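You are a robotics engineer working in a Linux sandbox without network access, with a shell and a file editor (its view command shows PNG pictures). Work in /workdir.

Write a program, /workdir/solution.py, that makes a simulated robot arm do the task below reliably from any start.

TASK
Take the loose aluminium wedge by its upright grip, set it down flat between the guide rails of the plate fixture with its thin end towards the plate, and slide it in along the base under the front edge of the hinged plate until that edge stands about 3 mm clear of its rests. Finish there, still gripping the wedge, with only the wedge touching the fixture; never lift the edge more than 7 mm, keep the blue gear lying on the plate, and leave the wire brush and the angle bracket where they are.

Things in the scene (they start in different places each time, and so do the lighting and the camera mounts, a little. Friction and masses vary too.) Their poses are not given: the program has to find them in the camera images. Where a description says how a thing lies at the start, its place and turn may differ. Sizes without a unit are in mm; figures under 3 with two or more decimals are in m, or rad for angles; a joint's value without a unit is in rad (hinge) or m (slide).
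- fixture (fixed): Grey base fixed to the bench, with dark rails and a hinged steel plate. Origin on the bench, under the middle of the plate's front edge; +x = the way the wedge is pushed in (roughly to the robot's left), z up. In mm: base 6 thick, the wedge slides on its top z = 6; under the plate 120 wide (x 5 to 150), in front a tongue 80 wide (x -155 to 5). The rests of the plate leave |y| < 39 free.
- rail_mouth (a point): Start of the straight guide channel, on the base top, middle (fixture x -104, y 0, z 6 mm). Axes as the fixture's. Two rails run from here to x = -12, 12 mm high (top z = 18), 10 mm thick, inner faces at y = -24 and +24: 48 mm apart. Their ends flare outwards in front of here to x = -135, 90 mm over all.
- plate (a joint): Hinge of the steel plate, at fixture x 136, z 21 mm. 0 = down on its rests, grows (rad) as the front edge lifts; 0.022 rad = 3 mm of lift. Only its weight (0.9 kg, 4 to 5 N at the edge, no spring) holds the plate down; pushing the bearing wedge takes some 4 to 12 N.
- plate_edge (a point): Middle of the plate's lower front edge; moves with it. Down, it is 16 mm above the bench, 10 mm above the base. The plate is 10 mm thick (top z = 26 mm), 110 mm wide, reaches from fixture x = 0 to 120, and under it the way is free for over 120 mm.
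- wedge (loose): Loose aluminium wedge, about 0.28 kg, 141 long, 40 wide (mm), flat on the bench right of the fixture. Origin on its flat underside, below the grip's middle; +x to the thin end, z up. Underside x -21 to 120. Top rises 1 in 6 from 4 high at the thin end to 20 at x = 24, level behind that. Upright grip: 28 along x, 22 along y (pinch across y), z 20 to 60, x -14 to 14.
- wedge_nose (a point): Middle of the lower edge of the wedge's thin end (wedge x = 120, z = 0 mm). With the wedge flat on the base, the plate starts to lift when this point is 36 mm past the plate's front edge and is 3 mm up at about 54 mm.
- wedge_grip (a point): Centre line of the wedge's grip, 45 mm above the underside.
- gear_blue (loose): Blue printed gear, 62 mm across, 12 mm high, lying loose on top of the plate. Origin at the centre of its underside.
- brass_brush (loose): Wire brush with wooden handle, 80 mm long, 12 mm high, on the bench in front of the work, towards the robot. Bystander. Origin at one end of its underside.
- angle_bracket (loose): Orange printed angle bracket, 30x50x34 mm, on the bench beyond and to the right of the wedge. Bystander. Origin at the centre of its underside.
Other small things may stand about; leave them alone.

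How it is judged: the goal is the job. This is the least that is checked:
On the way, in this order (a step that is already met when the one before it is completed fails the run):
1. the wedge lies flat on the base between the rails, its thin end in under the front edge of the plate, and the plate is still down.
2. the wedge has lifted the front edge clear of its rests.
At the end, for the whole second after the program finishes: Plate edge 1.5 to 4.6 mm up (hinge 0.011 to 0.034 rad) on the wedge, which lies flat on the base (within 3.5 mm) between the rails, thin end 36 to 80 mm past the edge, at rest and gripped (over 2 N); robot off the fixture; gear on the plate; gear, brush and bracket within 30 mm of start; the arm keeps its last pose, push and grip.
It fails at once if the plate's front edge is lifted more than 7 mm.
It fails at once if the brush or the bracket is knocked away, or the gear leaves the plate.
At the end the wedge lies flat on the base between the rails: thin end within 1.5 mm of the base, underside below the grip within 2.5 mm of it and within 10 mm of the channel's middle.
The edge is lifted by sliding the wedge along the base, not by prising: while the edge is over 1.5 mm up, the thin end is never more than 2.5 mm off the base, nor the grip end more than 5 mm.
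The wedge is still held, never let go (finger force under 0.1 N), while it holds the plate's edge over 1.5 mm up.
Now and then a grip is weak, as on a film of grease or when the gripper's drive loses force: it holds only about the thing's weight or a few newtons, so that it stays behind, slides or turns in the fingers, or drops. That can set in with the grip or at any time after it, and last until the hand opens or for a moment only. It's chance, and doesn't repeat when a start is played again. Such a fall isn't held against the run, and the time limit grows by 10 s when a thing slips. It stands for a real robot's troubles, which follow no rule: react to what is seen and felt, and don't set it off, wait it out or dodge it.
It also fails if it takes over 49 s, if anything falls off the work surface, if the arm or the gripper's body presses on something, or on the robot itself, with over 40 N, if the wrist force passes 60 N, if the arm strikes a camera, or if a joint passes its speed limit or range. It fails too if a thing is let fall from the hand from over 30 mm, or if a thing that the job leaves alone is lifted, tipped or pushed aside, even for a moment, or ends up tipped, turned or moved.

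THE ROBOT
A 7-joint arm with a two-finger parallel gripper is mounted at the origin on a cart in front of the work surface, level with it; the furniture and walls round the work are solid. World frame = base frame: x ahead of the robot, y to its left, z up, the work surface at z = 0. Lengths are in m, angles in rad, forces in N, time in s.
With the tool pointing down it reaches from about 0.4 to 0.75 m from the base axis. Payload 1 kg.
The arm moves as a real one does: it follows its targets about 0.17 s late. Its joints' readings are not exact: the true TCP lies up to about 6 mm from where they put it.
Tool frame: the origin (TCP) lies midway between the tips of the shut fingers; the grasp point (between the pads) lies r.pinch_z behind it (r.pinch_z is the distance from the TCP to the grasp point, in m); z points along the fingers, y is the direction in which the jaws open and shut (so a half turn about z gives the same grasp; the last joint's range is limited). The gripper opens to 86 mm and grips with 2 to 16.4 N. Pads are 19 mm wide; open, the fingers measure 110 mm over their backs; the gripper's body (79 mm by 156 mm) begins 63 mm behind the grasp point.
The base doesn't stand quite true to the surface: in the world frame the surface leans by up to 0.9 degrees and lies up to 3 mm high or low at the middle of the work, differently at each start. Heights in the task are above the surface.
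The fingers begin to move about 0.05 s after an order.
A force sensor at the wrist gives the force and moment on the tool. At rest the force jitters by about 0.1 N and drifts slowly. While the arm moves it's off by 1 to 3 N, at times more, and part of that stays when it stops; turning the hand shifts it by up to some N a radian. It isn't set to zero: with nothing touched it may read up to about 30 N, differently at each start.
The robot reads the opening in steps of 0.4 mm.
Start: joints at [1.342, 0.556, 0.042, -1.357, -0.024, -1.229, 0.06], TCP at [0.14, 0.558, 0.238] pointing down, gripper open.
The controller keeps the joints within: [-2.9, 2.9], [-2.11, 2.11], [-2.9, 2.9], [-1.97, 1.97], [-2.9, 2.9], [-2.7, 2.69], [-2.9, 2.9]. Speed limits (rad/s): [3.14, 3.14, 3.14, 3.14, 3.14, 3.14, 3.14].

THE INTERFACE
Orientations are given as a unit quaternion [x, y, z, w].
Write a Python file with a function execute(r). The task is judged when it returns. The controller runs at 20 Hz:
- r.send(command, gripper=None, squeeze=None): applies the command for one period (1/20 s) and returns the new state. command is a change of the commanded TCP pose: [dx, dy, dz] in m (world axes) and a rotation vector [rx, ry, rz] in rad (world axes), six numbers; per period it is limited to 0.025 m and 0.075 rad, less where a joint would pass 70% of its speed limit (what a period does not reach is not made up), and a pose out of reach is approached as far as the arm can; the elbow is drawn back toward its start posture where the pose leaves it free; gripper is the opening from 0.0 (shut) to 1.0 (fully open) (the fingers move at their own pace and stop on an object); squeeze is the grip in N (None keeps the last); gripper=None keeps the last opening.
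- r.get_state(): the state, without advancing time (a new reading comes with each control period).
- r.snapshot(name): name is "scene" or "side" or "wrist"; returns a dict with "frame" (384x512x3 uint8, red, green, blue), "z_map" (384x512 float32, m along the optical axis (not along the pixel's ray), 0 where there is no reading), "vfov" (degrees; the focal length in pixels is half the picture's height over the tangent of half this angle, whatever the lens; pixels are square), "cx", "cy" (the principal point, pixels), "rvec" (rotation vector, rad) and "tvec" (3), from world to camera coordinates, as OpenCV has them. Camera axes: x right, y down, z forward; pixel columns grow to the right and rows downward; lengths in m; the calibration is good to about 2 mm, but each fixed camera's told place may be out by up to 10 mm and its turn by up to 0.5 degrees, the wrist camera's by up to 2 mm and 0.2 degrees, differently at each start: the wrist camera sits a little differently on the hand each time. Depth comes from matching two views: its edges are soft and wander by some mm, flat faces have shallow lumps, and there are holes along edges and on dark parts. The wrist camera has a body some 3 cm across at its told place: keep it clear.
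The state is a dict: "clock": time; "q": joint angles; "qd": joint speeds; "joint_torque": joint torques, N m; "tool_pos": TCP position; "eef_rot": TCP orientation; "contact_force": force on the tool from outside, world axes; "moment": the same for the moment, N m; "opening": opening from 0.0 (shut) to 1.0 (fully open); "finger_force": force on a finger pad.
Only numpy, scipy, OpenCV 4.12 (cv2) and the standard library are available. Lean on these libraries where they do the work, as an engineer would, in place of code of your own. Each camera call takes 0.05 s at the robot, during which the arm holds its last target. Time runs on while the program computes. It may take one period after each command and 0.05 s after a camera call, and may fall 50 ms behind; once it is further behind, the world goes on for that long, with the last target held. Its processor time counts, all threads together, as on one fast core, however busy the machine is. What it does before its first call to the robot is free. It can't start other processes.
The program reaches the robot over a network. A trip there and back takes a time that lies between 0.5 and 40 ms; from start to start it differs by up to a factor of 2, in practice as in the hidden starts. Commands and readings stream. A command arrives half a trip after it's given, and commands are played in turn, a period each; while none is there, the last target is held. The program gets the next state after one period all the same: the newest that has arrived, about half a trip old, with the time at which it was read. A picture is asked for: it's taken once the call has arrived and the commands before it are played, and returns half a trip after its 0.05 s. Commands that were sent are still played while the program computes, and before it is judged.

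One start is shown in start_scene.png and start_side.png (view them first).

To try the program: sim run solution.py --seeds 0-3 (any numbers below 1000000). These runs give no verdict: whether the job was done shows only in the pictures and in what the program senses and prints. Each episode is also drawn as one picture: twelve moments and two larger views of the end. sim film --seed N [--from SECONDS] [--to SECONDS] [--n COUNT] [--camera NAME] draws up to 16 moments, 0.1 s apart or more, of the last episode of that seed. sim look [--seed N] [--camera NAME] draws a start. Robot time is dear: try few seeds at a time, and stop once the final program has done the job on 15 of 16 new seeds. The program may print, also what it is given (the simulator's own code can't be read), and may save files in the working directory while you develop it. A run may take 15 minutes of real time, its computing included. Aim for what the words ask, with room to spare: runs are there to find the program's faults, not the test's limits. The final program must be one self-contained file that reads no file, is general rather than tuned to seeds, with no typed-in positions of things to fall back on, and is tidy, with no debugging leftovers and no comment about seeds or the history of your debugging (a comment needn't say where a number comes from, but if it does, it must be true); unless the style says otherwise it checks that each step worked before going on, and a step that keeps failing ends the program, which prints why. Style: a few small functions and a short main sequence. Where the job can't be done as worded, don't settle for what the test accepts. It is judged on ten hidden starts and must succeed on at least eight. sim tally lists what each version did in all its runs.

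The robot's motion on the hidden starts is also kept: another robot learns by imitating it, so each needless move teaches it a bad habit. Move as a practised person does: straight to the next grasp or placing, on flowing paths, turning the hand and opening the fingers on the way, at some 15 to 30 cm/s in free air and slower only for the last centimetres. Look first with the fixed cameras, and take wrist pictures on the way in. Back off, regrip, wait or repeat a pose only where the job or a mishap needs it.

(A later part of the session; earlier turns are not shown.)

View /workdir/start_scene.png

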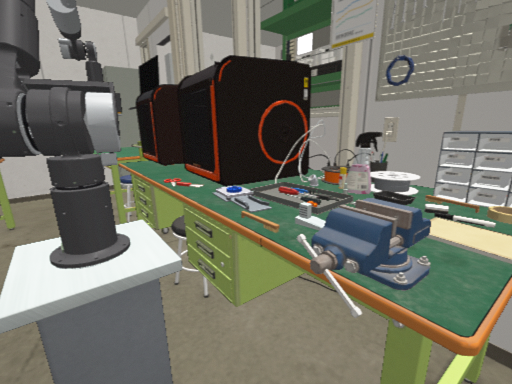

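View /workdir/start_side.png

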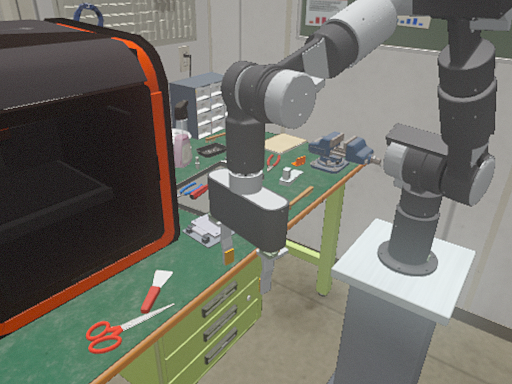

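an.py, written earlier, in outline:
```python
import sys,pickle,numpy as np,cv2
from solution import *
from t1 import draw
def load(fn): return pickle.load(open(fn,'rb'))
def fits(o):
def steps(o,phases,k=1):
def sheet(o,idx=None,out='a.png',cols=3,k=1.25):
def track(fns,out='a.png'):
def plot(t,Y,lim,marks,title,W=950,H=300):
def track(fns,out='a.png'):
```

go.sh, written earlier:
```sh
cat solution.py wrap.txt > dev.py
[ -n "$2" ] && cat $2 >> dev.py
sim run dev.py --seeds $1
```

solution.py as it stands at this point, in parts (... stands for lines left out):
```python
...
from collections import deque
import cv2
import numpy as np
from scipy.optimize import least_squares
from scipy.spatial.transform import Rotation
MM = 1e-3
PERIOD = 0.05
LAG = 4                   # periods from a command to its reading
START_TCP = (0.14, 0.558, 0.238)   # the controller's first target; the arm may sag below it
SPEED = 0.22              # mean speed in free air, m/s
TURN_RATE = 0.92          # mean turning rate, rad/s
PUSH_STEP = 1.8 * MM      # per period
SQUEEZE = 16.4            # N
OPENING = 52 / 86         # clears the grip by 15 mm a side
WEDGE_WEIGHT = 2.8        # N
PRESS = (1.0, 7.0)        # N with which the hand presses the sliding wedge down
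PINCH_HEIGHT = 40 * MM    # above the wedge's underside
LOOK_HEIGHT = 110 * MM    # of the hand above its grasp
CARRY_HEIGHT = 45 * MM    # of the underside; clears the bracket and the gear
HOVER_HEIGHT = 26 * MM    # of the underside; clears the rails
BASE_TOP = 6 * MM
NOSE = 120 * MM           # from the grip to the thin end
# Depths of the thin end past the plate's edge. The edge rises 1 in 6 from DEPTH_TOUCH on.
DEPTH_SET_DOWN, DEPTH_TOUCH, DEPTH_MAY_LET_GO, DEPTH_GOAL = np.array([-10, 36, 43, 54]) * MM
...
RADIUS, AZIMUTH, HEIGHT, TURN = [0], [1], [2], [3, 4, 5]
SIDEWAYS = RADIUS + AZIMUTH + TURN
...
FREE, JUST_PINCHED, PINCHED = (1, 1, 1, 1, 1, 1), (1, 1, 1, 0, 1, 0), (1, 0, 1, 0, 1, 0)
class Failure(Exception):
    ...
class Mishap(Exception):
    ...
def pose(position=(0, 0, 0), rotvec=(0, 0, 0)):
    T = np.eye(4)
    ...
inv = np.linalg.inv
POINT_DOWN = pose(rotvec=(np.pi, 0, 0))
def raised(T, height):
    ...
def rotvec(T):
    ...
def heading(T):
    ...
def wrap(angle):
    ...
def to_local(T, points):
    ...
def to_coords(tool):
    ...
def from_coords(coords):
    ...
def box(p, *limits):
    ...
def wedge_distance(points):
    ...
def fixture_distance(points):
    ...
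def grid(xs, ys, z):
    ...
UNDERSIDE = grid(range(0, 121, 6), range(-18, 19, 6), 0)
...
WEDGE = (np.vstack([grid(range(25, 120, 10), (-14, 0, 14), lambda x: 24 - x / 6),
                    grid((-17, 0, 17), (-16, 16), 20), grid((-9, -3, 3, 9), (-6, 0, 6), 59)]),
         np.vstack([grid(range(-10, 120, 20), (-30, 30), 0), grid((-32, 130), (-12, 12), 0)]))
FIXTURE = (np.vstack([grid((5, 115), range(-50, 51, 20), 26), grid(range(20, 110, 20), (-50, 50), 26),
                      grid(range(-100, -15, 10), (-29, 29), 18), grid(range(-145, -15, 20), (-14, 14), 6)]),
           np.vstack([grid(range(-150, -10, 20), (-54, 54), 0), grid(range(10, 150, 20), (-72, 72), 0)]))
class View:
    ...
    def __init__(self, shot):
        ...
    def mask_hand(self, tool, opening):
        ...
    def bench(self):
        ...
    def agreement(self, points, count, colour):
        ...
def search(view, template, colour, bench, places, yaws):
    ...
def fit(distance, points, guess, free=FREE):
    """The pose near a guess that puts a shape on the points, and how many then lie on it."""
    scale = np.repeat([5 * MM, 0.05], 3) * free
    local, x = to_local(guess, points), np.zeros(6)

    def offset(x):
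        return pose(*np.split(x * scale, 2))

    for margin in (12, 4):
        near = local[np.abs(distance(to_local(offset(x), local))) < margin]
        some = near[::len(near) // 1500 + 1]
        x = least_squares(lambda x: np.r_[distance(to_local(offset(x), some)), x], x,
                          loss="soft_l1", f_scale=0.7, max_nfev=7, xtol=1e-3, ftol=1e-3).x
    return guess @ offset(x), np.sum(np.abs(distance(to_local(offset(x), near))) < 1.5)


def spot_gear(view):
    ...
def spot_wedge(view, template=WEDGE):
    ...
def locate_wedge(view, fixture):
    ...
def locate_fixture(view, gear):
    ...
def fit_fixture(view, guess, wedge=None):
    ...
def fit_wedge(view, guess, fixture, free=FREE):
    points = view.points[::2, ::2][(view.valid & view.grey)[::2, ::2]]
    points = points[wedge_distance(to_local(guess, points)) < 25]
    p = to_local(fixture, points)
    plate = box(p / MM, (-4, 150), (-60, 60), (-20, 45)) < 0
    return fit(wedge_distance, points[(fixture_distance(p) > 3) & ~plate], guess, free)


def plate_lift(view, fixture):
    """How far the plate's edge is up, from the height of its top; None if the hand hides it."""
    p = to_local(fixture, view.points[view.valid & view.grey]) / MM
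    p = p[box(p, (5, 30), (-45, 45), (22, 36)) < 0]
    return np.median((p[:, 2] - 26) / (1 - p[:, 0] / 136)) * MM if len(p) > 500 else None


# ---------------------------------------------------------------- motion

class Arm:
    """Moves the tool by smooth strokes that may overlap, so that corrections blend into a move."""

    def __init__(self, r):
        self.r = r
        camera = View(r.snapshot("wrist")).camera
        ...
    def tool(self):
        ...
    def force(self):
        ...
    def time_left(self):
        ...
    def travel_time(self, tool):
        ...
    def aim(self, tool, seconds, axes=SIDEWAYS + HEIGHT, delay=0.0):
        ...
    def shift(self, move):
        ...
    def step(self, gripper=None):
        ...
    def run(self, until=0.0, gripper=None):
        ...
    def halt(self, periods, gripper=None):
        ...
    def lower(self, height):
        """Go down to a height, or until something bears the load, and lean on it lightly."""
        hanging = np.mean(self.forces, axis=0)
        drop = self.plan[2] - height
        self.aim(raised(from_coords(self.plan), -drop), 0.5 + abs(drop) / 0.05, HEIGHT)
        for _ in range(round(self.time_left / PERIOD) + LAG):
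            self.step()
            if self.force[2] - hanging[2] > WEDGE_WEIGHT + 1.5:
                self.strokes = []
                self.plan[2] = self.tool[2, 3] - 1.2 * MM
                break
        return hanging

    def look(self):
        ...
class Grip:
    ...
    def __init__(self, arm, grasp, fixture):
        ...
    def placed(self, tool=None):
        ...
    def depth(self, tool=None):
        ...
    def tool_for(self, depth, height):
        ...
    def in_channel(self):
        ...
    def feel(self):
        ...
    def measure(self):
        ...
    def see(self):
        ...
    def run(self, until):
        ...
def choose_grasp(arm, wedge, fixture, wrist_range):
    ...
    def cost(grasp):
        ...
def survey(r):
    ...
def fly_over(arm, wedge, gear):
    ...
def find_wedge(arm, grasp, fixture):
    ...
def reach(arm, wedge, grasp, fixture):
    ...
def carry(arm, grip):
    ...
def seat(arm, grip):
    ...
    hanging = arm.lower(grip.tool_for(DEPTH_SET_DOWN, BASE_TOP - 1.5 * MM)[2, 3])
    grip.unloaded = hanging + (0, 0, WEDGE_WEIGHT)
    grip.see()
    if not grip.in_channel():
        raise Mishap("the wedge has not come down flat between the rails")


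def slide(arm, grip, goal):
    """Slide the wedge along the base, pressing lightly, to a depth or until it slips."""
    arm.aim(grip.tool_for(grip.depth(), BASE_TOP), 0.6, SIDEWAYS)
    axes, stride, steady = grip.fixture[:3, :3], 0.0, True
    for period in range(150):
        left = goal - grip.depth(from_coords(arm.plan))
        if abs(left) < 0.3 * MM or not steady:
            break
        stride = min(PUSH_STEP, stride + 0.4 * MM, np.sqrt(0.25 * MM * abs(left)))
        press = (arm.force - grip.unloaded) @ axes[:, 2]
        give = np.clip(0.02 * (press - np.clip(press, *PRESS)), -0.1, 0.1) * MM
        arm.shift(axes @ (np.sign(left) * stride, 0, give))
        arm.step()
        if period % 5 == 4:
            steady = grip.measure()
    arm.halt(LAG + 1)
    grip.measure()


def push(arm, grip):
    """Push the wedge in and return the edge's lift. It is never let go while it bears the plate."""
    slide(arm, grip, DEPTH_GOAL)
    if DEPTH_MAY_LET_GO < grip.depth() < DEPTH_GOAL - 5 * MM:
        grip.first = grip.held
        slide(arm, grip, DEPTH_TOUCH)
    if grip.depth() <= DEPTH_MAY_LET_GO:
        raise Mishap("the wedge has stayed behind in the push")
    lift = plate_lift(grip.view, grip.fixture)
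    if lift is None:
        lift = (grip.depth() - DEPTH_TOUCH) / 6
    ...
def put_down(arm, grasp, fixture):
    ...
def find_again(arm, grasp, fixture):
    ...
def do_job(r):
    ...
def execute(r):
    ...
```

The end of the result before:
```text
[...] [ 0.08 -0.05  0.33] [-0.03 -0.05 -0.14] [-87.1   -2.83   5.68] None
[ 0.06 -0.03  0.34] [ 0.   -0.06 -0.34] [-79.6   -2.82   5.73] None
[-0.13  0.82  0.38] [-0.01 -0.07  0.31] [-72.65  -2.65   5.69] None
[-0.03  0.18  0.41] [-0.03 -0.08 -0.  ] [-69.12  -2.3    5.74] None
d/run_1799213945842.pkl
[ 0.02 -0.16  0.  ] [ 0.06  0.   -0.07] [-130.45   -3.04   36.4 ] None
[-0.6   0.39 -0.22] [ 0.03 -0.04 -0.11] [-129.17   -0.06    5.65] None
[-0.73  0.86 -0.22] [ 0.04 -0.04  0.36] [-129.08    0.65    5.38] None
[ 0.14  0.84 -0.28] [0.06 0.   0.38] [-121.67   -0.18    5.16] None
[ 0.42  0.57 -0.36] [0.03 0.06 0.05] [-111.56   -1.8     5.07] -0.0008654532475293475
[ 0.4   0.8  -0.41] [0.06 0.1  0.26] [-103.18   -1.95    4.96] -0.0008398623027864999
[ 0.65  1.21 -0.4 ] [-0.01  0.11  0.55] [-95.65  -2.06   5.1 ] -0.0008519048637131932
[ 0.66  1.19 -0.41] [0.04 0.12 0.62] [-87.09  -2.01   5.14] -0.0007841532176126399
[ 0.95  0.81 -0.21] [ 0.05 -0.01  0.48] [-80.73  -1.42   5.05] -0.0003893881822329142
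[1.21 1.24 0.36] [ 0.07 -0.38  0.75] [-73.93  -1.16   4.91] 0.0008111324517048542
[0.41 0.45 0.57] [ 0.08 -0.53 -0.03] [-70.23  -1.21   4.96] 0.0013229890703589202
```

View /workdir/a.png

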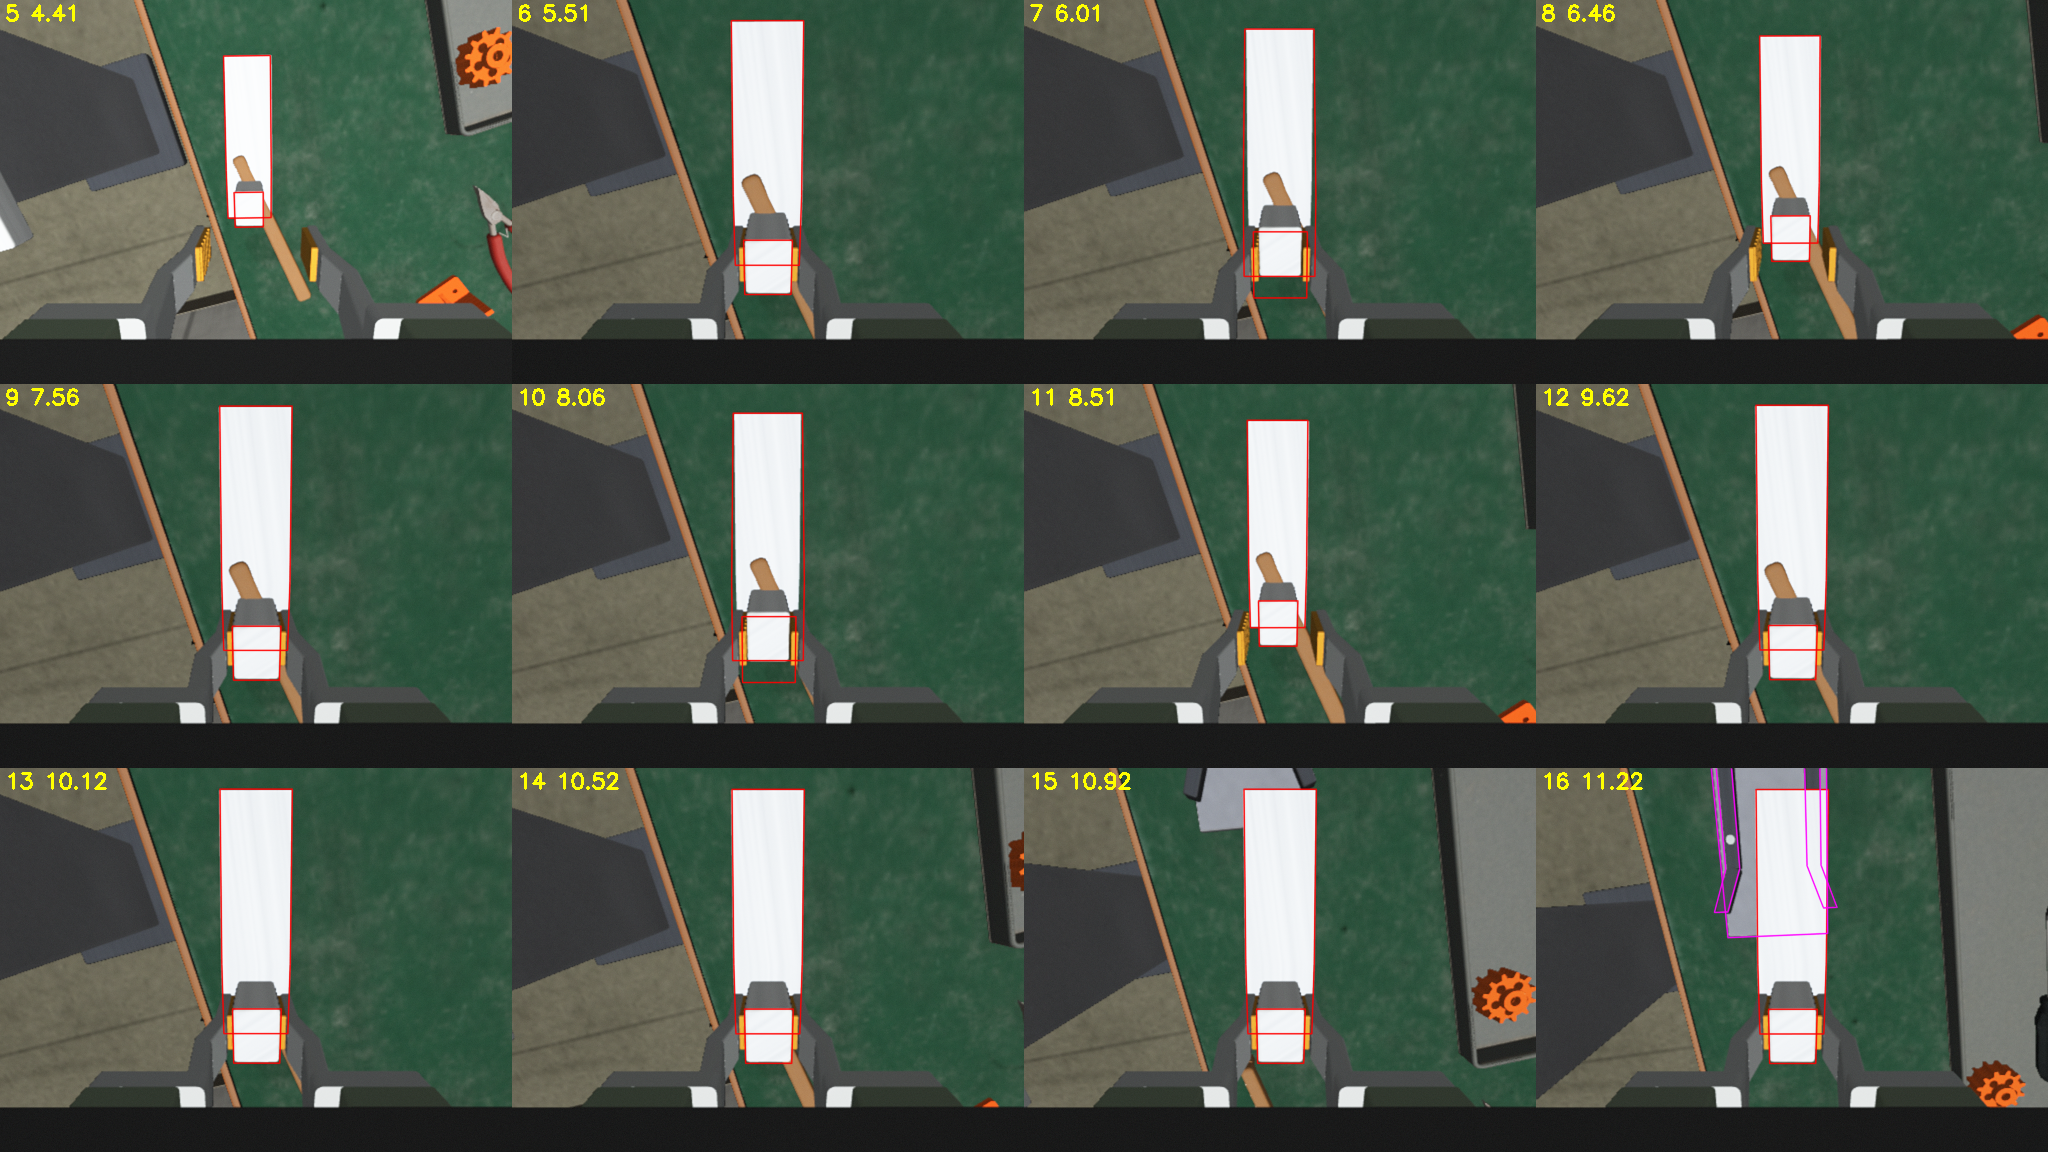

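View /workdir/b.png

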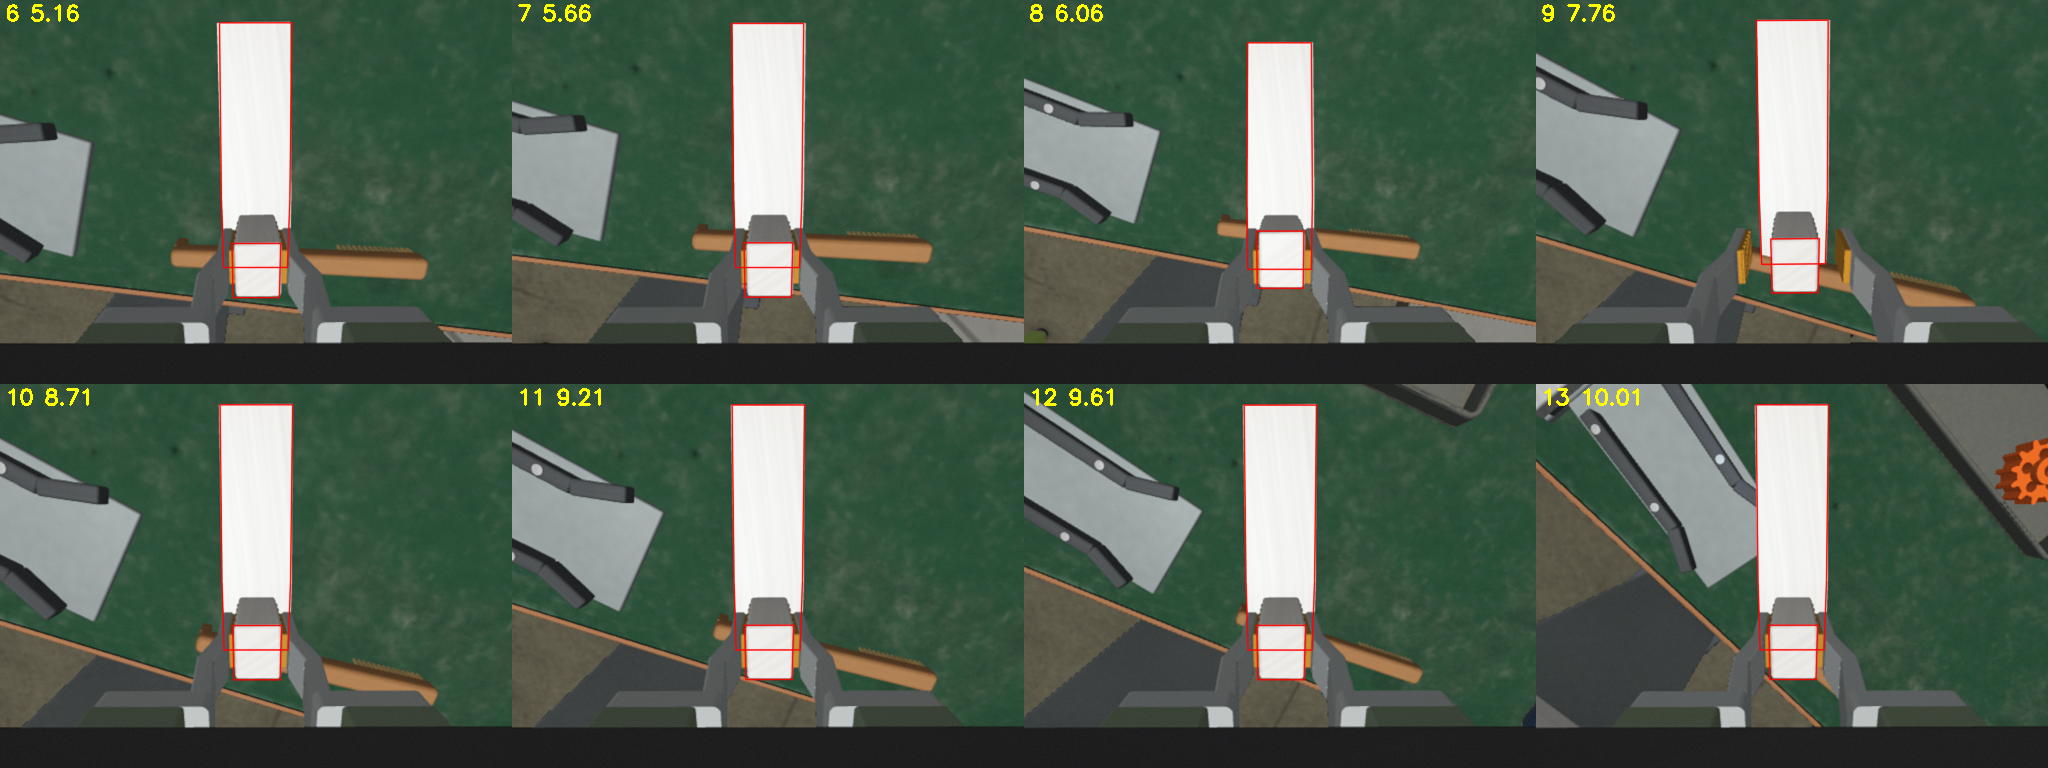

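```bash
cd /workdir; cat solution.py > lim.py; cat >> lim.py <<'E'
def execute(r):
    np.set_printoptions(precision=3,suppress=True,linewidth=200)
    arm=Arm(r)
    for c in ([.44,1.2,.07,2.4,0,0],[.41,1.2,.07,2.4,0,0],[.385,1.2,.07,2.4,0,0],[.385,1.2,.03,2.4,0,0],[.47,1.2,.07,2.4,0,0]):
        T=from_coords(np.array(c)); arm.aim(T,arm.travel_time(T)+.3); arm.run(); arm.halt(6)
        print(c,(to_coords(arm.tool)-c)*1000,arm.state['q'])
E
sim run lim.py --seeds 1
```

```text
seed 1: ran (7.1 s)
  peaks (forces smoothed over 0.04 s; joint_speed as a share of its limit): {'wrist_N': 1.2, 'joint_speed': 0.36}
  printed:
    [0.44, 1.2, 0.07, 2.4, 0, 0] [ 4.205  1.292  4.55  -1.872 10.227 -2.162] [ 1.3    0.561 -0.061 -1.953  0.058 -0.619 -1.198]
    [0.41, 1.2, 0.07, 2.4, 0, 0] [ 0.619  0.628  0.61   0.165  1.57  -0.583] [ 1.491  0.61  -0.324 -1.963  0.322 -0.616 -1.443]
    [0.385, 1.2, 0.07, 2.4, 0, 0] [ 0.061  0.513  0.458 -0.175  0.192  0.09 ] [ 1.652  0.684 -0.565 -1.965  0.586 -0.659 -1.688]
    [0.385, 1.2, 0.03, 2.4, 0, 0] [-0.242  3.004  0.806  2.287  0.02   0.208] [ 1.655  0.799 -0.595 -1.965  0.769 -0.616 -1.856]
    [0.47, 1.2, 0.07, 2.4, 0, 0] [-4.092 -2.581 -2.838 -3.174 -9.401  0.664] [ 1.625  0.828 -0.61  -1.71   0.615 -0.814 -1.67 ]
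seed 1 drawn, picture: /workdir/pics/film_13_1.png
1 run
```

```bash
cd /workdir; python3 - <<'E'
s=open('solution.py').read()
def rep(a,b):
    global s
    assert a in s,a
    s=s.replace(a,b)
rep(s[s.index("def slide"):s.index("def push")],'''def slide(arm, grip, goal):
    """Slide the wedge along the base, pressing lightly, to a depth or until it slips or jams."""
    arm.plan[2] = arm.tool[2, 3] - 0.8 * MM
    arm.aim(grip.tool_for(grip.depth(), BASE_TOP), 0.6, SIDEWAYS)
    axes, way = grip.fixture[:3, :3], np.sign(goal - grip.depth())
    strides = deque([0.0], maxlen=LAG - 1)   # sent, but not yet seen in the readings
    for period in range(1, 150):
        left = way * (goal - grip.depth()) - sum(strides)
        jammed = way * (grip.depth(from_coords(arm.plan)) - goal) > 11 * MM
        if left < 0.5 * MM or jammed:
            break
        strides.append(min(PUSH_STEP, strides[-1] + 0.4 * MM, 0.5 * MM + left / 8))
        press = (arm.force - grip.unloaded) @ axes[:, 2]
        give = np.clip(0.025 * (press - np.clip(press, *PRESS)), -0.12, 0.12) * MM
        arm.shift(axes @ (way * strides[-1], 0, give))
        arm.step()
        if period % 5 == 0:
            strides.append(strides[-1] * 0.5)
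            if not grip.measure():
                break
    arm.halt(LAG + 1)
    grip.measure()


''')
rep('''        if period % 5 == 0:
            strides.append(strides[-1] * 0.5)
            if not grip.measure():
                break
''','''        if period % 5 == 0 and not grip.measure():
            break
''')
rep("PRESS = (1.0, 7.0) ","PRESS = (1.0, 5.0) ")
rep("self.plan[2] = self.tool[2, 3] - 1.2 * MM","self.plan[2] = self.tool[2, 3] - LEAN")
rep("arm.plan[2] = arm.tool[2, 3] - 0.8 * MM","arm.plan[2] = arm.tool[2, 3] - LEAN")
rep("PINCH_HEIGHT = 40","LEAN = 0.8 * MM           # how far below a contact the hand is sent, to press on it\nPINCH_HEIGHT = 40")
rep(s[s.index("def plate_lift"):s.index("# ---------------------------------------------------------------- motion")],'''def plate_lift(view, fixture):
    """How far the plate's edge is up, from its top's height above the bench; None if the hand hides it."""
    p = to_local(fixture, view.points[::2, ::2][view.valid[::2, ::2]]) / MM
    top, bench = p[box(p, (5, 30), (-45, 45), (22, 36)) < 0], p[box(p, (-40, 20), (-90, 90), (-3, 3)) < 0]
    if min(len(top), len(bench)) < 300:
        return None
    return np.median((top[:, 2] - np.median(bench[:, 2]) - 26) / (1 - top[:, 0] / 136)) * MM


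''')
rep("for margin in (12, 4)","for margin in (14, 4)")
open('solution.py','w').write(s)
E
python3 -c "
from an import *
import glob
for x in sorted(glob.glob('d/run*')):
  o=load(x); F=[g[2] for g in o['fits'] if g[0]=='f'][-1]
  print([(round(float((inv(F)@W)[0,3]*1000+120-36)/6,2),np.round((plate_lift(View(o['pics'][i][1]),F) or -9e-3)*1000,2).item()) for k,i,W,*_ in [g for g in o['fits'] if g[0]=='w'][-7:]])
"
cat > hook.txt <<'E'

def _hook(s,st,names,g,q):
    import sys
    f=sys._getframe(); grip=None
    while f:
        grip=grip or f.f_locals.get('grip'); f=f.f_back
    if s.t0 is None and grip is not None and not s.done and _COND(grip,names): s.t0=st['clock']; print('weak at',s.t0,grip.placed()[:3,3])
    if s.t0 is not None and g is not None and g>0: s.t0=None; s.done=True
    return 2.0 if s.t0 is not None else q
_feel=Grip.feel
def _f(self):
    self.arm.state=dict(self.arm.state,finger_force=16.); _feel(self)
Grip.feel=_f
E
(cat hook.txt; echo "_COND=lambda g,n:'carry' in n and g.placed()[0,3]>-0.19") > h1.txt
(cat hook.txt; echo "_COND=lambda g,n:'slide' in n and g.depth()>0.015") > h2.txt
(cat hook.txt; echo "_COND=lambda g,n:'slide' in n and g.depth()>0.043") > h3.txt
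cat >> an.py <<'E'
def entry(fn):
    o=load(fn); F=[f[2] for f in o['fits'] if f[0]=='f'][-1]
    S=[s[2] for s in o['steps'] if s[0]=='seat']
    if not S: return
    T=lambda s:pose(s['tool_pos'],Rotation.from_quat(s['eef_rot']).as_rotvec())
    w=[f for f in o['fits'] if f[0]=='w' and o['pics'][f[1]][2]['clock']>S[-1]['clock']][0]
    held=inv(T(o['pics'][w[1]][2]))@w[2]; out=[]
    for s in S:
        P=inv(F)@T(s)@held
        if P[2,3]<.0195: out.append([P[1,3],(P@(.12,0,0,1))[1]])
    print('   y grip/nose at rail height',np.array(out[0])*1000,'seated',np.array(out[-1])*1000)
E
python3 -c "
from an import *
import glob
for x in sorted(glob.glob('d/run*')+glob.glob('d/old/*')): entry(x)"
mv d/run* d/old; bash go.sh 10 h1.txt; bash go.sh 27 h2.txt;  bash go.sh 31 h3.txt; bash go.sh 28 h1.txt
```

```text
[(-0.48, -0.7), (0.47, -0.32), (1.52, 0.69), (1.89, 1.07), (1.89, 1.08), (1.85, 1.1), (1.2, 0.37)]
[(-5.22, -9.0), (-3.59, -9.0), (-2.07, -9.0), (-0.51, -9.0), (0.74, -9.0), (1.87, -9.0), (2.47, -9.0)]
[(-4.52, -0.86), (-3.13, -0.89), (-1.83, -0.98), (-0.4, -0.86), (0.71, -0.48), (1.88, 0.71), (2.36, 1.16)]
[(1.83, 1.42), (0.93, 0.44), (0.9, 0.47), (0.88, 0.41), (1.04, 0.59), (2.27, 1.9), (3.19, 2.96)]
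   y grip/nose at rail height [1.45 2.72] seated [-0.4   0.79]
   y grip/nose at rail height [ 0.43 -0.69] seated [ 0.68 -0.31]
   y grip/nose at rail height [0.29 0.45] seated [0.39 0.36]
   y grip/nose at rail height [ 0.02 -0.15] seated [-0.19 -0.38]
   y grip/nose at rail height [0.48 0.29] seated [0.61 0.8 ]
   y grip/nose at rail height [0.16 0.13] seated [0.21 0.11]
seed 10: ran (14.83 s)
  peaks (forces smoothed over 0.04 s; joint_speed as a share of its limit): {'wrist_N': 8.6, 'joint_speed': 0.3}
  printed:
    weak at 7.2167 [-0.18850489 -0.0043807   0.0468234 ]
    Gripping afresh: the wedge has slipped in the fingers.
    Done: the plate's edge is 2.5 mm up.
    d/run_1799214089053.pkl
seed 10 drawn, picture: /workdir/pics/film_14_10.png
1 run
seed 27: ran (15.07 s)
  peaks (forces smoothed over 0.04 s; joint_speed as a share of its limit): {'wrist_N': 11.19, 'joint_speed': 0.4}
  printed:
    weak at 11.6167 [-0.10483727  0.00086715  0.00543133]
    Stopped: the wedge bears the plate 2.4 mm up but is not as it should be; keeping hold of it.
    d/run_1799214106119.pkl
seed 27 drawn, picture: /workdir/pics/film_15_27.png
1 run
seed 31: ran (17.49 s)
  peaks (forces smoothed over 0.04 s; joint_speed as a share of its limit): {'wrist_N': 14.34, 'joint_speed': 0.22}
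  printed:
    weak at 11.775 [-0.07571092 -0.00074414  0.00477022]
    Gripping afresh: the wedge has stayed behind in the push.
    Stopped: the wedge bears the plate 1.9 mm up but is not as it should be; keeping hold of it.
    d/run_1799214123247.pkl
seed 31 drawn, picture: /workdir/pics/film_16_31.png
1 run
seed 28: ran (24.46 s, 0.07 s of it while the program computed)
  peaks (forces smoothed over 0.04 s; joint_speed as a share of its limit): {'wrist_N': 53.21, 'joint_speed': 0.52}
  printed:
    weak at 8.4083 [-0.18153254 -0.04002707  0.04416964]
    Gripping afresh: the wedge has slipped in the fingers.
    Gripping afresh: the wedge has slipped in the fingers.
    Gripping afresh: the wedge has slipped in the fingers.
    Done: the plate's edge is 3.1 mm up.
    d/run_1799214149927.pkl
seed 28 drawn, picture: /workdir/pics/film_17_28.png
1 run
```

```bash
cd /workdir; python3 -c "
from an import *
import glob
f=sorted(glob.glob('d/run*'))
for x in f: summary(x)
o=load(f[3]); fits(o); sheet(o,range(9,29),cols=5,k=.8)
F=[g[2] for g in o['fits'] if g[0]=='f'][-1]
for ph,c,s in o['steps']:
  if 8.3<s['clock']<17.5 and (ph!='reach'): print(ph,round(s['clock'],2),to_local(F,s['tool_pos'])*1000,s['contact_force']-o['steps'][0][2]['contact_force'],round(s['opening']*86,1),round(s['finger_force'],1))
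"
```

View /workdir/a.png

```text
089053.pkl T13.4 w0 [ 433.69 -188.47] 9 F [466.73  60.49] 83 q4 -1.93 q7 1.60 end [-66.1    3.33   6.19] [ 0.21  0.17 -0.1 ] Fz [1.8  5.45 8.02] drift 0.09
106119.pkl T13.6 w0 [ 502.18 -144.79] -139 F [438.91 140.77] 87 q4 -1.84 q7 1.23 end [-69.54  -0.47   5.64] [-0.02 -0.02 -0.04] Fz [-2.92  1.1  11.4 ] drift 1.08
123247.pkl T16.0 w0 [ 511.98 -314.44] 87 F [485.13  22.51] 89 q4 -1.86 q7 2.08 end [-66.09  -2.5    4.92] [-0.2  -0.4   0.09] Fz [-4.33  2.91 13.73] drift 0.03
149927.pkl T22.9 w0 [ 536.43 -244.98] -164 F [500.85 199.77] 80 q4 -1.97 q7 1.89 end [-61.93   0.92   8.15] [ 2.23  0.75 -0.2 ] Fz [-3.72 -1.21  0.46] drift 1.52
f 3 2.8 [ 3.79 -1.7   1.32] [-0.14 -0.39  0.1 ] 0
w 4 4.21 [-432.27 -110.51   -1.76] [ -0.24   0.13 115.48] 953
w 5 4.91 [-432.63 -110.25   -2.27] [ -0.12   0.31 115.39] 1254
w 6 6.01 [-432.72 -109.73   -2.4 ] [ -0.23   0.38 115.37] 1522
w 7 6.51 [-432.32 -107.04   10.59] [ -0.05  -0.02 115.38] 1522
w 8 6.91 [-424.98 -109.7    39.36] [ -0.16   0.32 112.29] 1496
w 9 7.31 [-377.78 -108.62   43.25] [-0.55  0.37 97.46] 1501
w 10 7.71 [-306.61  -95.04   43.4 ] [-0.59  0.05 73.83] 1496
w 11 8.11 [-231.71  -69.28   43.79] [-0.5  -0.31 46.93] 1510
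w 12 8.52 [-172.86  -38.46   43.83] [-1.24  4.12 22.25] 1539
w 14 10.72 [-150.56  -29.21   13.1 ] [-23.59  -3.47  16.56] 1330
w 15 11.32 [-150.73  -29.87   13.76] [-23.28  -3.5   16.34] 1288
w 16 12.17 [-150.4   -26.07   21.18] [-19.6   -7.99  18.29] 602
w 17 12.67 [-156.81  -24.42   27.84] [-18.85 -11.95  17.43] 304
w 19 13.92 [-165.17  -11.95    5.54] [0.05 0.12 7.52] 1038
w 20 14.52 [-165.21  -12.15    5.4 ] [0.21 0.1  7.17] 1104
w 21 15.62 [-164.85   -9.88    5.35] [2.77 0.12 6.72] 1534
w 22 16.12 [-168.87  -10.34   24.84] [2.43 2.99 6.71] 916
w 23 16.52 [-163.55  -10.13   50.33] [2.33 2.42 5.95] 892
w 24 17.02 [-139.66   -4.52   52.89] [2.19 0.27 1.82] 899
f 24 17.02 [-0.  0. -0.] [0. 0. 0.] 0
w 25 17.48 [-127.21    0.08   42.82] [1.91 4.95 0.07] 1609
w 26 19.07 [-127.91    1.34    5.37] [ 0.03 -0.03  0.46] 1977
w 27 20.02 [-127.88    2.15    5.52] [ 2.3  -0.18  0.01] 1516
w 28 20.32 [-128.33    4.42    6.64] [ 2.71  0.33 -0.11] 1516
w 29 20.63 [-119.62    1.25    9.88] [ 2.34  0.05 -0.34] 1574
w 30 20.93 [-109.73    0.44   10.35] [ 2.2   0.26 -0.33] 1570
w 31 21.23 [-101.34   -0.07   10.92] [ 2.09  1.51 -0.29] 1579
w 32 21.53 [-94.38  -0.49  11.45] [ 2.02  2.56 -0.22] 1609
w 33 21.83 [-84.16  -0.72   9.88] [ 2.06  1.82 -0.34] 1547
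w 34 22.13 [-74.47   0.34   8.96] [ 2.19  1.22 -0.31] 1429
w 35 22.43 [-66.67   0.74   8.69] [ 2.23  0.97 -0.27] 1316
w 36 22.78 [-61.93   0.92   8.15] [ 2.23  0.75 -0.2 ] 1259
carry 8.31 [-195.67  -50.57   74.22] [-0.85 -0.18 -1.33] 22.0 16.4
carry 8.36 [-187.65  -46.36   74.2 ] [-0.23  1.05 -2.7 ] 22.0 16.4
carry 8.41 [-179.    -41.73   73.94] [ 0.5  -0.35 -3.34] 22.0 16.4
carry 8.46 [-170.97  -36.98   73.95] [ 0.62 -0.73 -1.9 ] 22.0 2.0
put_down 8.57 [-157.85  -28.01   73.81] [ 0.15 -0.05 -2.1 ] 22.4 2.0
put_down 8.62 [-153.85  -25.55   73.68] [-0.54  0.51 -2.27] 22.4 2.0
put_down 8.67 [-151.75  -24.26   73.77] [-0.91  1.09 -2.17] 22.4 2.0
put_down 8.72 [-151.6   -23.6    74.05] [-1.17  0.24 -1.73] 22.4 2.0
put_down 8.77 [-152.57  -23.58   74.35] [-0.73  0.21 -1.74] 22.4 2.0
put_down 8.82 [-154.41  -23.57   74.58] [-1.07  0.07 -1.19] 22.7 2.0
put_down 8.87 [-154.61  -22.98   74.22] [-1.28  0.06 -0.96] 22.7 2.0
put_down 8.92 [-153.59  -22.22   73.  ] [-1.17  0.18 -0.96] 22.7 2.0
put_down 8.97 [-152.77  -21.64   71.45] [-0.97  0.58 -1.2 ] 22.7 2.0
put_down 9.02 [-152.92  -21.54   70.06] [-1.04  0.23 -0.67] 22.7 2.0
put_down 9.07 [-153.59  -21.42   68.69] [-1.3  -0.26 -0.22] 22.4 2.0
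put_down 9.12 [-154.1   -21.41   67.24] [-1.13 -0.26 -0.15] 22.4 2.0
put_down 9.17 [-154.03  -21.52   65.73] [-1.06 -0.42 -0.13] 22.4 2.0
put_down 9.22 [-153.6   -21.72   64.24] [-1.28 -0.51 -0.85] 22.4 2.0
put_down 9.27 [-153.22  -22.03   62.82] [-0.69 -0.   -0.88] 22.4 2.0
put_down 9.32 [-153.14  -22.35   61.32] [-1.22  0.18 -0.29] 22.4 2.0
put_down 9.37 [-153.27  -22.61   59.09] [-0.47 -0.02 -0.12] 22.4 2.0
put_down 9.42 [-153.43  -22.33   56.24] [-1.1  -0.01 -0.32] 22.4 2.0
put_down 9.47 [-153.51  -21.79   53.32] [-1.05 -0.37 -0.26] 22.0 2.0
put_down 9.52 [-153.54  -21.87   50.74] [ 0.01 -0.21 -0.83] 22.0 2.0
put_down 9.57 [-153.91  -21.78   48.78] [-1.21 -0.3   2.36] 23.1 2.0
put_down 9.62 [-154.58  -22.9    48.26] [-2.69 -0.02 12.21] 22.4 16.2
put_down 9.67 [-154.91  -22.34   46.36] [-0.2   0.57 -0.61] 26.3 0.3
put_down 9.72 [-154.49  -20.07   44.63] [-1.16  0.4  -1.56] 33.6 0.2
put_down 9.77 [-154.13  -20.09   45.28] [-1.73  0.16 -0.  ] 42.2 0.3
put_down 9.82 [-154.12  -21.19   45.18] [-0.12  0.37  0.38] 48.4 0.1
find_again 9.92 [-154.76  -20.21   45.44] [-0.87 -0.04  0.14] 51.6 0.0
find_again 9.97 [-154.49  -20.75   46.43] [-0.1   0.49  0.25] 52.0 0.0
find_again 10.02 [-154.35  -20.35   47.58] [-0.26  0.55 -0.01] 52.0 0.0
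find_again 10.07 [-154.49  -19.78   49.65] [ 0.19  0.62 -0.13] 52.0 0.0
find_again 10.12 [-154.83  -19.06   52.99] [0.39 0.82 0.01] 52.0 0.0
find_again 10.17 [-155.23  -17.54   57.35] [ 0.15  1.04 -0.18] 52.0 0.0
find_again 10.22 [-155.41  -16.45   62.9 ] [-0.82 -0.34 -1.27] 52.0 0.0
find_again 10.27 [-154.94  -17.5    70.02] [ 0.02  0.41 -0.67] 52.0 0.0
find_again 10.32 [-154.28  -18.38   78.02] [-0.7  -0.25  0.18] 52.0 0.0
find_again 10.37 [-153.62  -18.46   86.32] [-1.13 -0.07 -0.75] 52.0 0.0
find_again 10.42 [-153.45  -18.53   94.99] [-1.28  0.19 -0.47] 52.0 0.0
find_again 10.47 [-153.7   -18.93  103.87] [ 0.31 -0.21 -0.17] 52.0 0.0
find_again 10.52 [-153.96  -19.28  112.51] [-0.19 -0.2  -0.18] 52.0 0.0
find_again 10.57 [-154.03  -19.54  120.63] [-0.25  0.2  -0.14] 52.0 0.0
find_again 10.62 [-154.38  -19.79  128.01] [-1.11  0.38  0.18] 52.0 0.0
find_again 10.67 [-155.09  -20.04  134.43] [ 0.14 -0.93  0.21] 52.0 0.0
__init__ 12.07 [-154.26  -14.52   54.48] [-35.99 -10.8   21.  ] 52.3 21.0
__init__ 12.12 [-155.22  -13.97   52.02] [-40.85 -10.83  20.56] 52.3 23.2
carry 12.22 [-155.81  -14.08   49.92] [-41.44 -12.01  19.01] 54.1 23.1
carry 12.27 [-155.96  -14.06   49.43] [-41.35 -11.61  18.09] 54.5 22.8
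carry 12.32 [-156.06  -13.75   49.42] [-40.99 -11.17  17.68] 53.8 22.5
carry 12.37 [-156.32  -13.12   49.91] [-41.25 -10.24  17.95] 51.3 22.7
carry 12.42 [-156.61  -11.93   50.81] [-41.2  -10.05  18.94] 46.9 23.1
carry 12.47 [-157.22  -10.16   52.24] [-42.07 -10.11  22.26] 39.3 24.3
carry 12.52 [-158.73   -8.17   54.28] [-44.43 -10.13  28.28] 28.5 26.6
carry 12.57 [-162.8   -10.19   57.95] [-17.37  -9.68  16.61] 19.9 20.0
carry 12.62 [-161.84  -11.49   61.37] [-11.98  -5.87   9.09] 18.4 16.5
put_down 12.72 [-152.54  -13.51   69.36] [-5.    0.69  3.59] 15.2 14.2
put_down 12.77 [-150.79  -14.14   71.83] [-4.62  0.64  3.17] 10.5 14.2
put_down 12.82 [-151.3   -15.09   73.67] [-3.95  0.74  2.97] 5.1 13.1
put_down 12.87 [-152.05  -18.18   75.78] [-0.44  0.32  0.09] 9.0 0.0
put_down 12.92 [-152.    -19.22   76.82] [-0.24  0.2   0.19] 16.2 0.0
put_down 12.97 [-152.68  -19.6    77.73] [-0.66  0.02  4.5 ] 24.9 2.0
put_down 13.02 [-152.89  -21.79   79.28] [0.6  0.08 7.85] 33.6 3.7
find_again 13.12 [-153.94  -24.24   81.83] [-0.25 -0.34 13.47] 48.7 6.1
find_again 13.17 [-154.37  -23.96   82.09] [-0.16 -0.32 11.98] 50.9 5.4
find_again 13.22 [-153.68  -22.01   82.31] [ 0.24 -0.57  3.56] 51.6 1.5
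find_again 13.27 [-152.02  -18.61   82.84] [-1.24 -0.23 -0.5 ] 52.0 0.0
find_again 13.32 [-150.96  -17.71   84.96] [-1.02  0.16 -0.62] 52.0 0.0
find_again 13.37 [-150.69  -18.42   88.5 ] [-0.24  0.32 -0.  ] 52.0 0.0
find_again 13.42 [-150.29  -18.78   92.7 ] [-0.57  0.21 -0.03] 52.0 0.0
find_again 13.47 [-149.42  -18.94   97.47] [-1.04  0.35 -0.32] 52.0 0.0
find_again 13.52 [-148.54  -19.14  102.9 ] [-0.18 -0.57 -0.2 ] 52.0 0.0
find_again 13.57 [-148.06  -19.38  108.87] [-0.33 -0.14  0.02] 52.0 0.0
find_again 13.62 [-147.87  -19.58  115.21] [-0.6   0.54 -0.17] 52.0 0.0
find_again 13.67 [-147.86  -19.75  121.74] [-1.11  0.83 -0.29] 52.0 0.0
find_again 13.72 [-147.11  -19.53  128.22] [-1.15  0.57  0.94] 52.0 0.0
find_again 13.77 [-146.01  -19.39  134.38] [-0.49  1.76  0.34] 52.0 0.0
find_again 13.82 [-147.85  -19.92  140.78] [ 0.32 -0.79  1.75] 52.0 0.0
find_again 13.87 [-150.65  -20.76  146.52] [-0.82 -0.73  1.56] 52.0 0.0
__init__ 15.27 [-164.14  -12.24   45.78] [-0.    0.51  0.04] 52.0 0.0
__init__ 15.32 [-164.26  -12.     43.63] [-0.24  0.57  0.37] 52.0 0.0
__init__ 15.37 [-164.53  -11.94   42.13] [-0.5   0.62  0.74] 48.0 0.0
__init__ 15.42 [-164.82  -11.61   40.46] [0.04 0.84 0.86] 40.8 0.0
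__init__ 15.47 [-165.07  -10.79   38.86] [-0.23  0.67  0.01] 32.1 0.0
__init__ 15.52 [-165.27  -10.49   37.68] [0.91 0.55 0.07] 23.1 0.0
__init__ 15.57 [-165.2   -10.74   37.86] [-0.11  0.39 -0.49] 22.4 15.9
carry 15.68 [-164.97  -10.22   38.1 ] [-0.43  0.52 -1.37] 22.4 15.9
carry 15.72 [-164.9   -10.51   38.62] [-0.35  0.24 -1.32] 22.0 16.4
carry 15.78 [-164.68  -10.89   39.48] [-0.14  0.47 -1.94] 22.0 16.4
carry 15.82 [-164.64  -10.77   40.62] [ 0.07  0.64 -2.5 ] 22.0 16.4
carry 15.88 [-164.71  -11.24   42.63] [ 0.51  0.22 -3.26] 22.0 16.4
carry 15.93 [-164.7   -11.4    45.64] [ 0.08  0.36 -2.29] 22.0 16.4
carry 15.97 [-164.84  -11.12   49.2 ] [ 0.06 -0.03 -2.8 ] 22.0 16.4
carry 16.02 [-164.93  -10.77   53.14] [ 0.2   0.01 -2.8 ] 22.0 16.4
carry 16.07 [-165.12  -10.61   57.41] [ 0.4   0.23 -2.77] 22.0 16.4
carry 16.18 [-165.73  -10.26   65.83] [ 0.6  -0.24 -2.1 ] 22.0 16.4
carry 16.23 [-165.68   -9.64   69.05] [-0.39  0.35 -1.54] 22.0 16.4
carry 16.27 [-165.21   -8.73   71.76] [-0.39  0.64 -2.19] 22.0 16.4
carry 16.32 [-164.31   -9.02   74.94] [ 0.32 -0.27 -2.4 ] 22.0 16.4
carry 16.38 [-163.22   -9.99   78.35] [-0.39  0.24 -1.82] 22.0 16.4
carry 16.43 [-161.89  -10.53   81.14] [ 0.43  0.21 -1.77] 22.0 16.4
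carry 16.48 [-160.18  -10.39   82.96] [ 0.45  0.05 -1.89] 22.0 16.4
carry 16.57 [-155.36  -10.51   84.85] [ 0.25 -0.06 -1.9 ] 22.0 16.4
carry 16.62 [-153.28  -10.53   85.41] [-0.43 -0.12 -2.03] 22.0 16.4
carry 16.68 [-151.48  -10.21   85.76] [-0.46  0.02 -2.19] 22.0 16.4
carry 16.73 [-149.41  -10.02   86.06] [-0.01 -0.89 -2.09] 22.0 16.4
carry 16.77 [-147.14   -9.14   86.09] [ 0.43  0.   -2.08] 22.0 16.4
carry 16.82 [-145.03   -7.85   85.89] [ 0.26 -0.36 -1.7 ] 22.0 16.4
carry 16.88 [-142.68   -6.7    85.69] [-0.52  0.26 -2.2 ] 22.0 16.4
carry 16.93 [-140.18   -5.79   85.62] [ 0.36 -0.12 -2.02] 22.0 16.4
carry 16.98 [-137.45   -4.9    85.55] [-0.64  0.3  -1.94] 22.0 16.4
carry 17.07 [-132.8    -3.33   84.86] [-0.52  0.47 -2.2 ] 22.0 16.4
carry 17.12 [-131.23   -2.71   84.24] [-0.1   0.26 -1.83] 22.0 16.4
carry 17.18 [-129.78   -2.33   83.3 ] [ 0.52  0.18 -1.72] 22.0 16.4
carry 17.23 [-128.16   -1.7    81.95] [-0.18  0.99 -2.18] 22.0 16.4
carry 17.27 [-126.35   -0.85   80.61] [ 0.05  0.8  -2.59] 22.0 16.4
carry 17.32 [-124.71   -0.41   79.39] [-0.49  0.4  -2.62] 22.0 16.4
carry 17.38 [-123.42   -0.28   78.14] [ 0.17  0.1  -2.24] 22.0 16.4
carry 17.43 [-122.86   -0.27   76.39] [-0.14  0.07 -1.59] 22.0 16.4
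```

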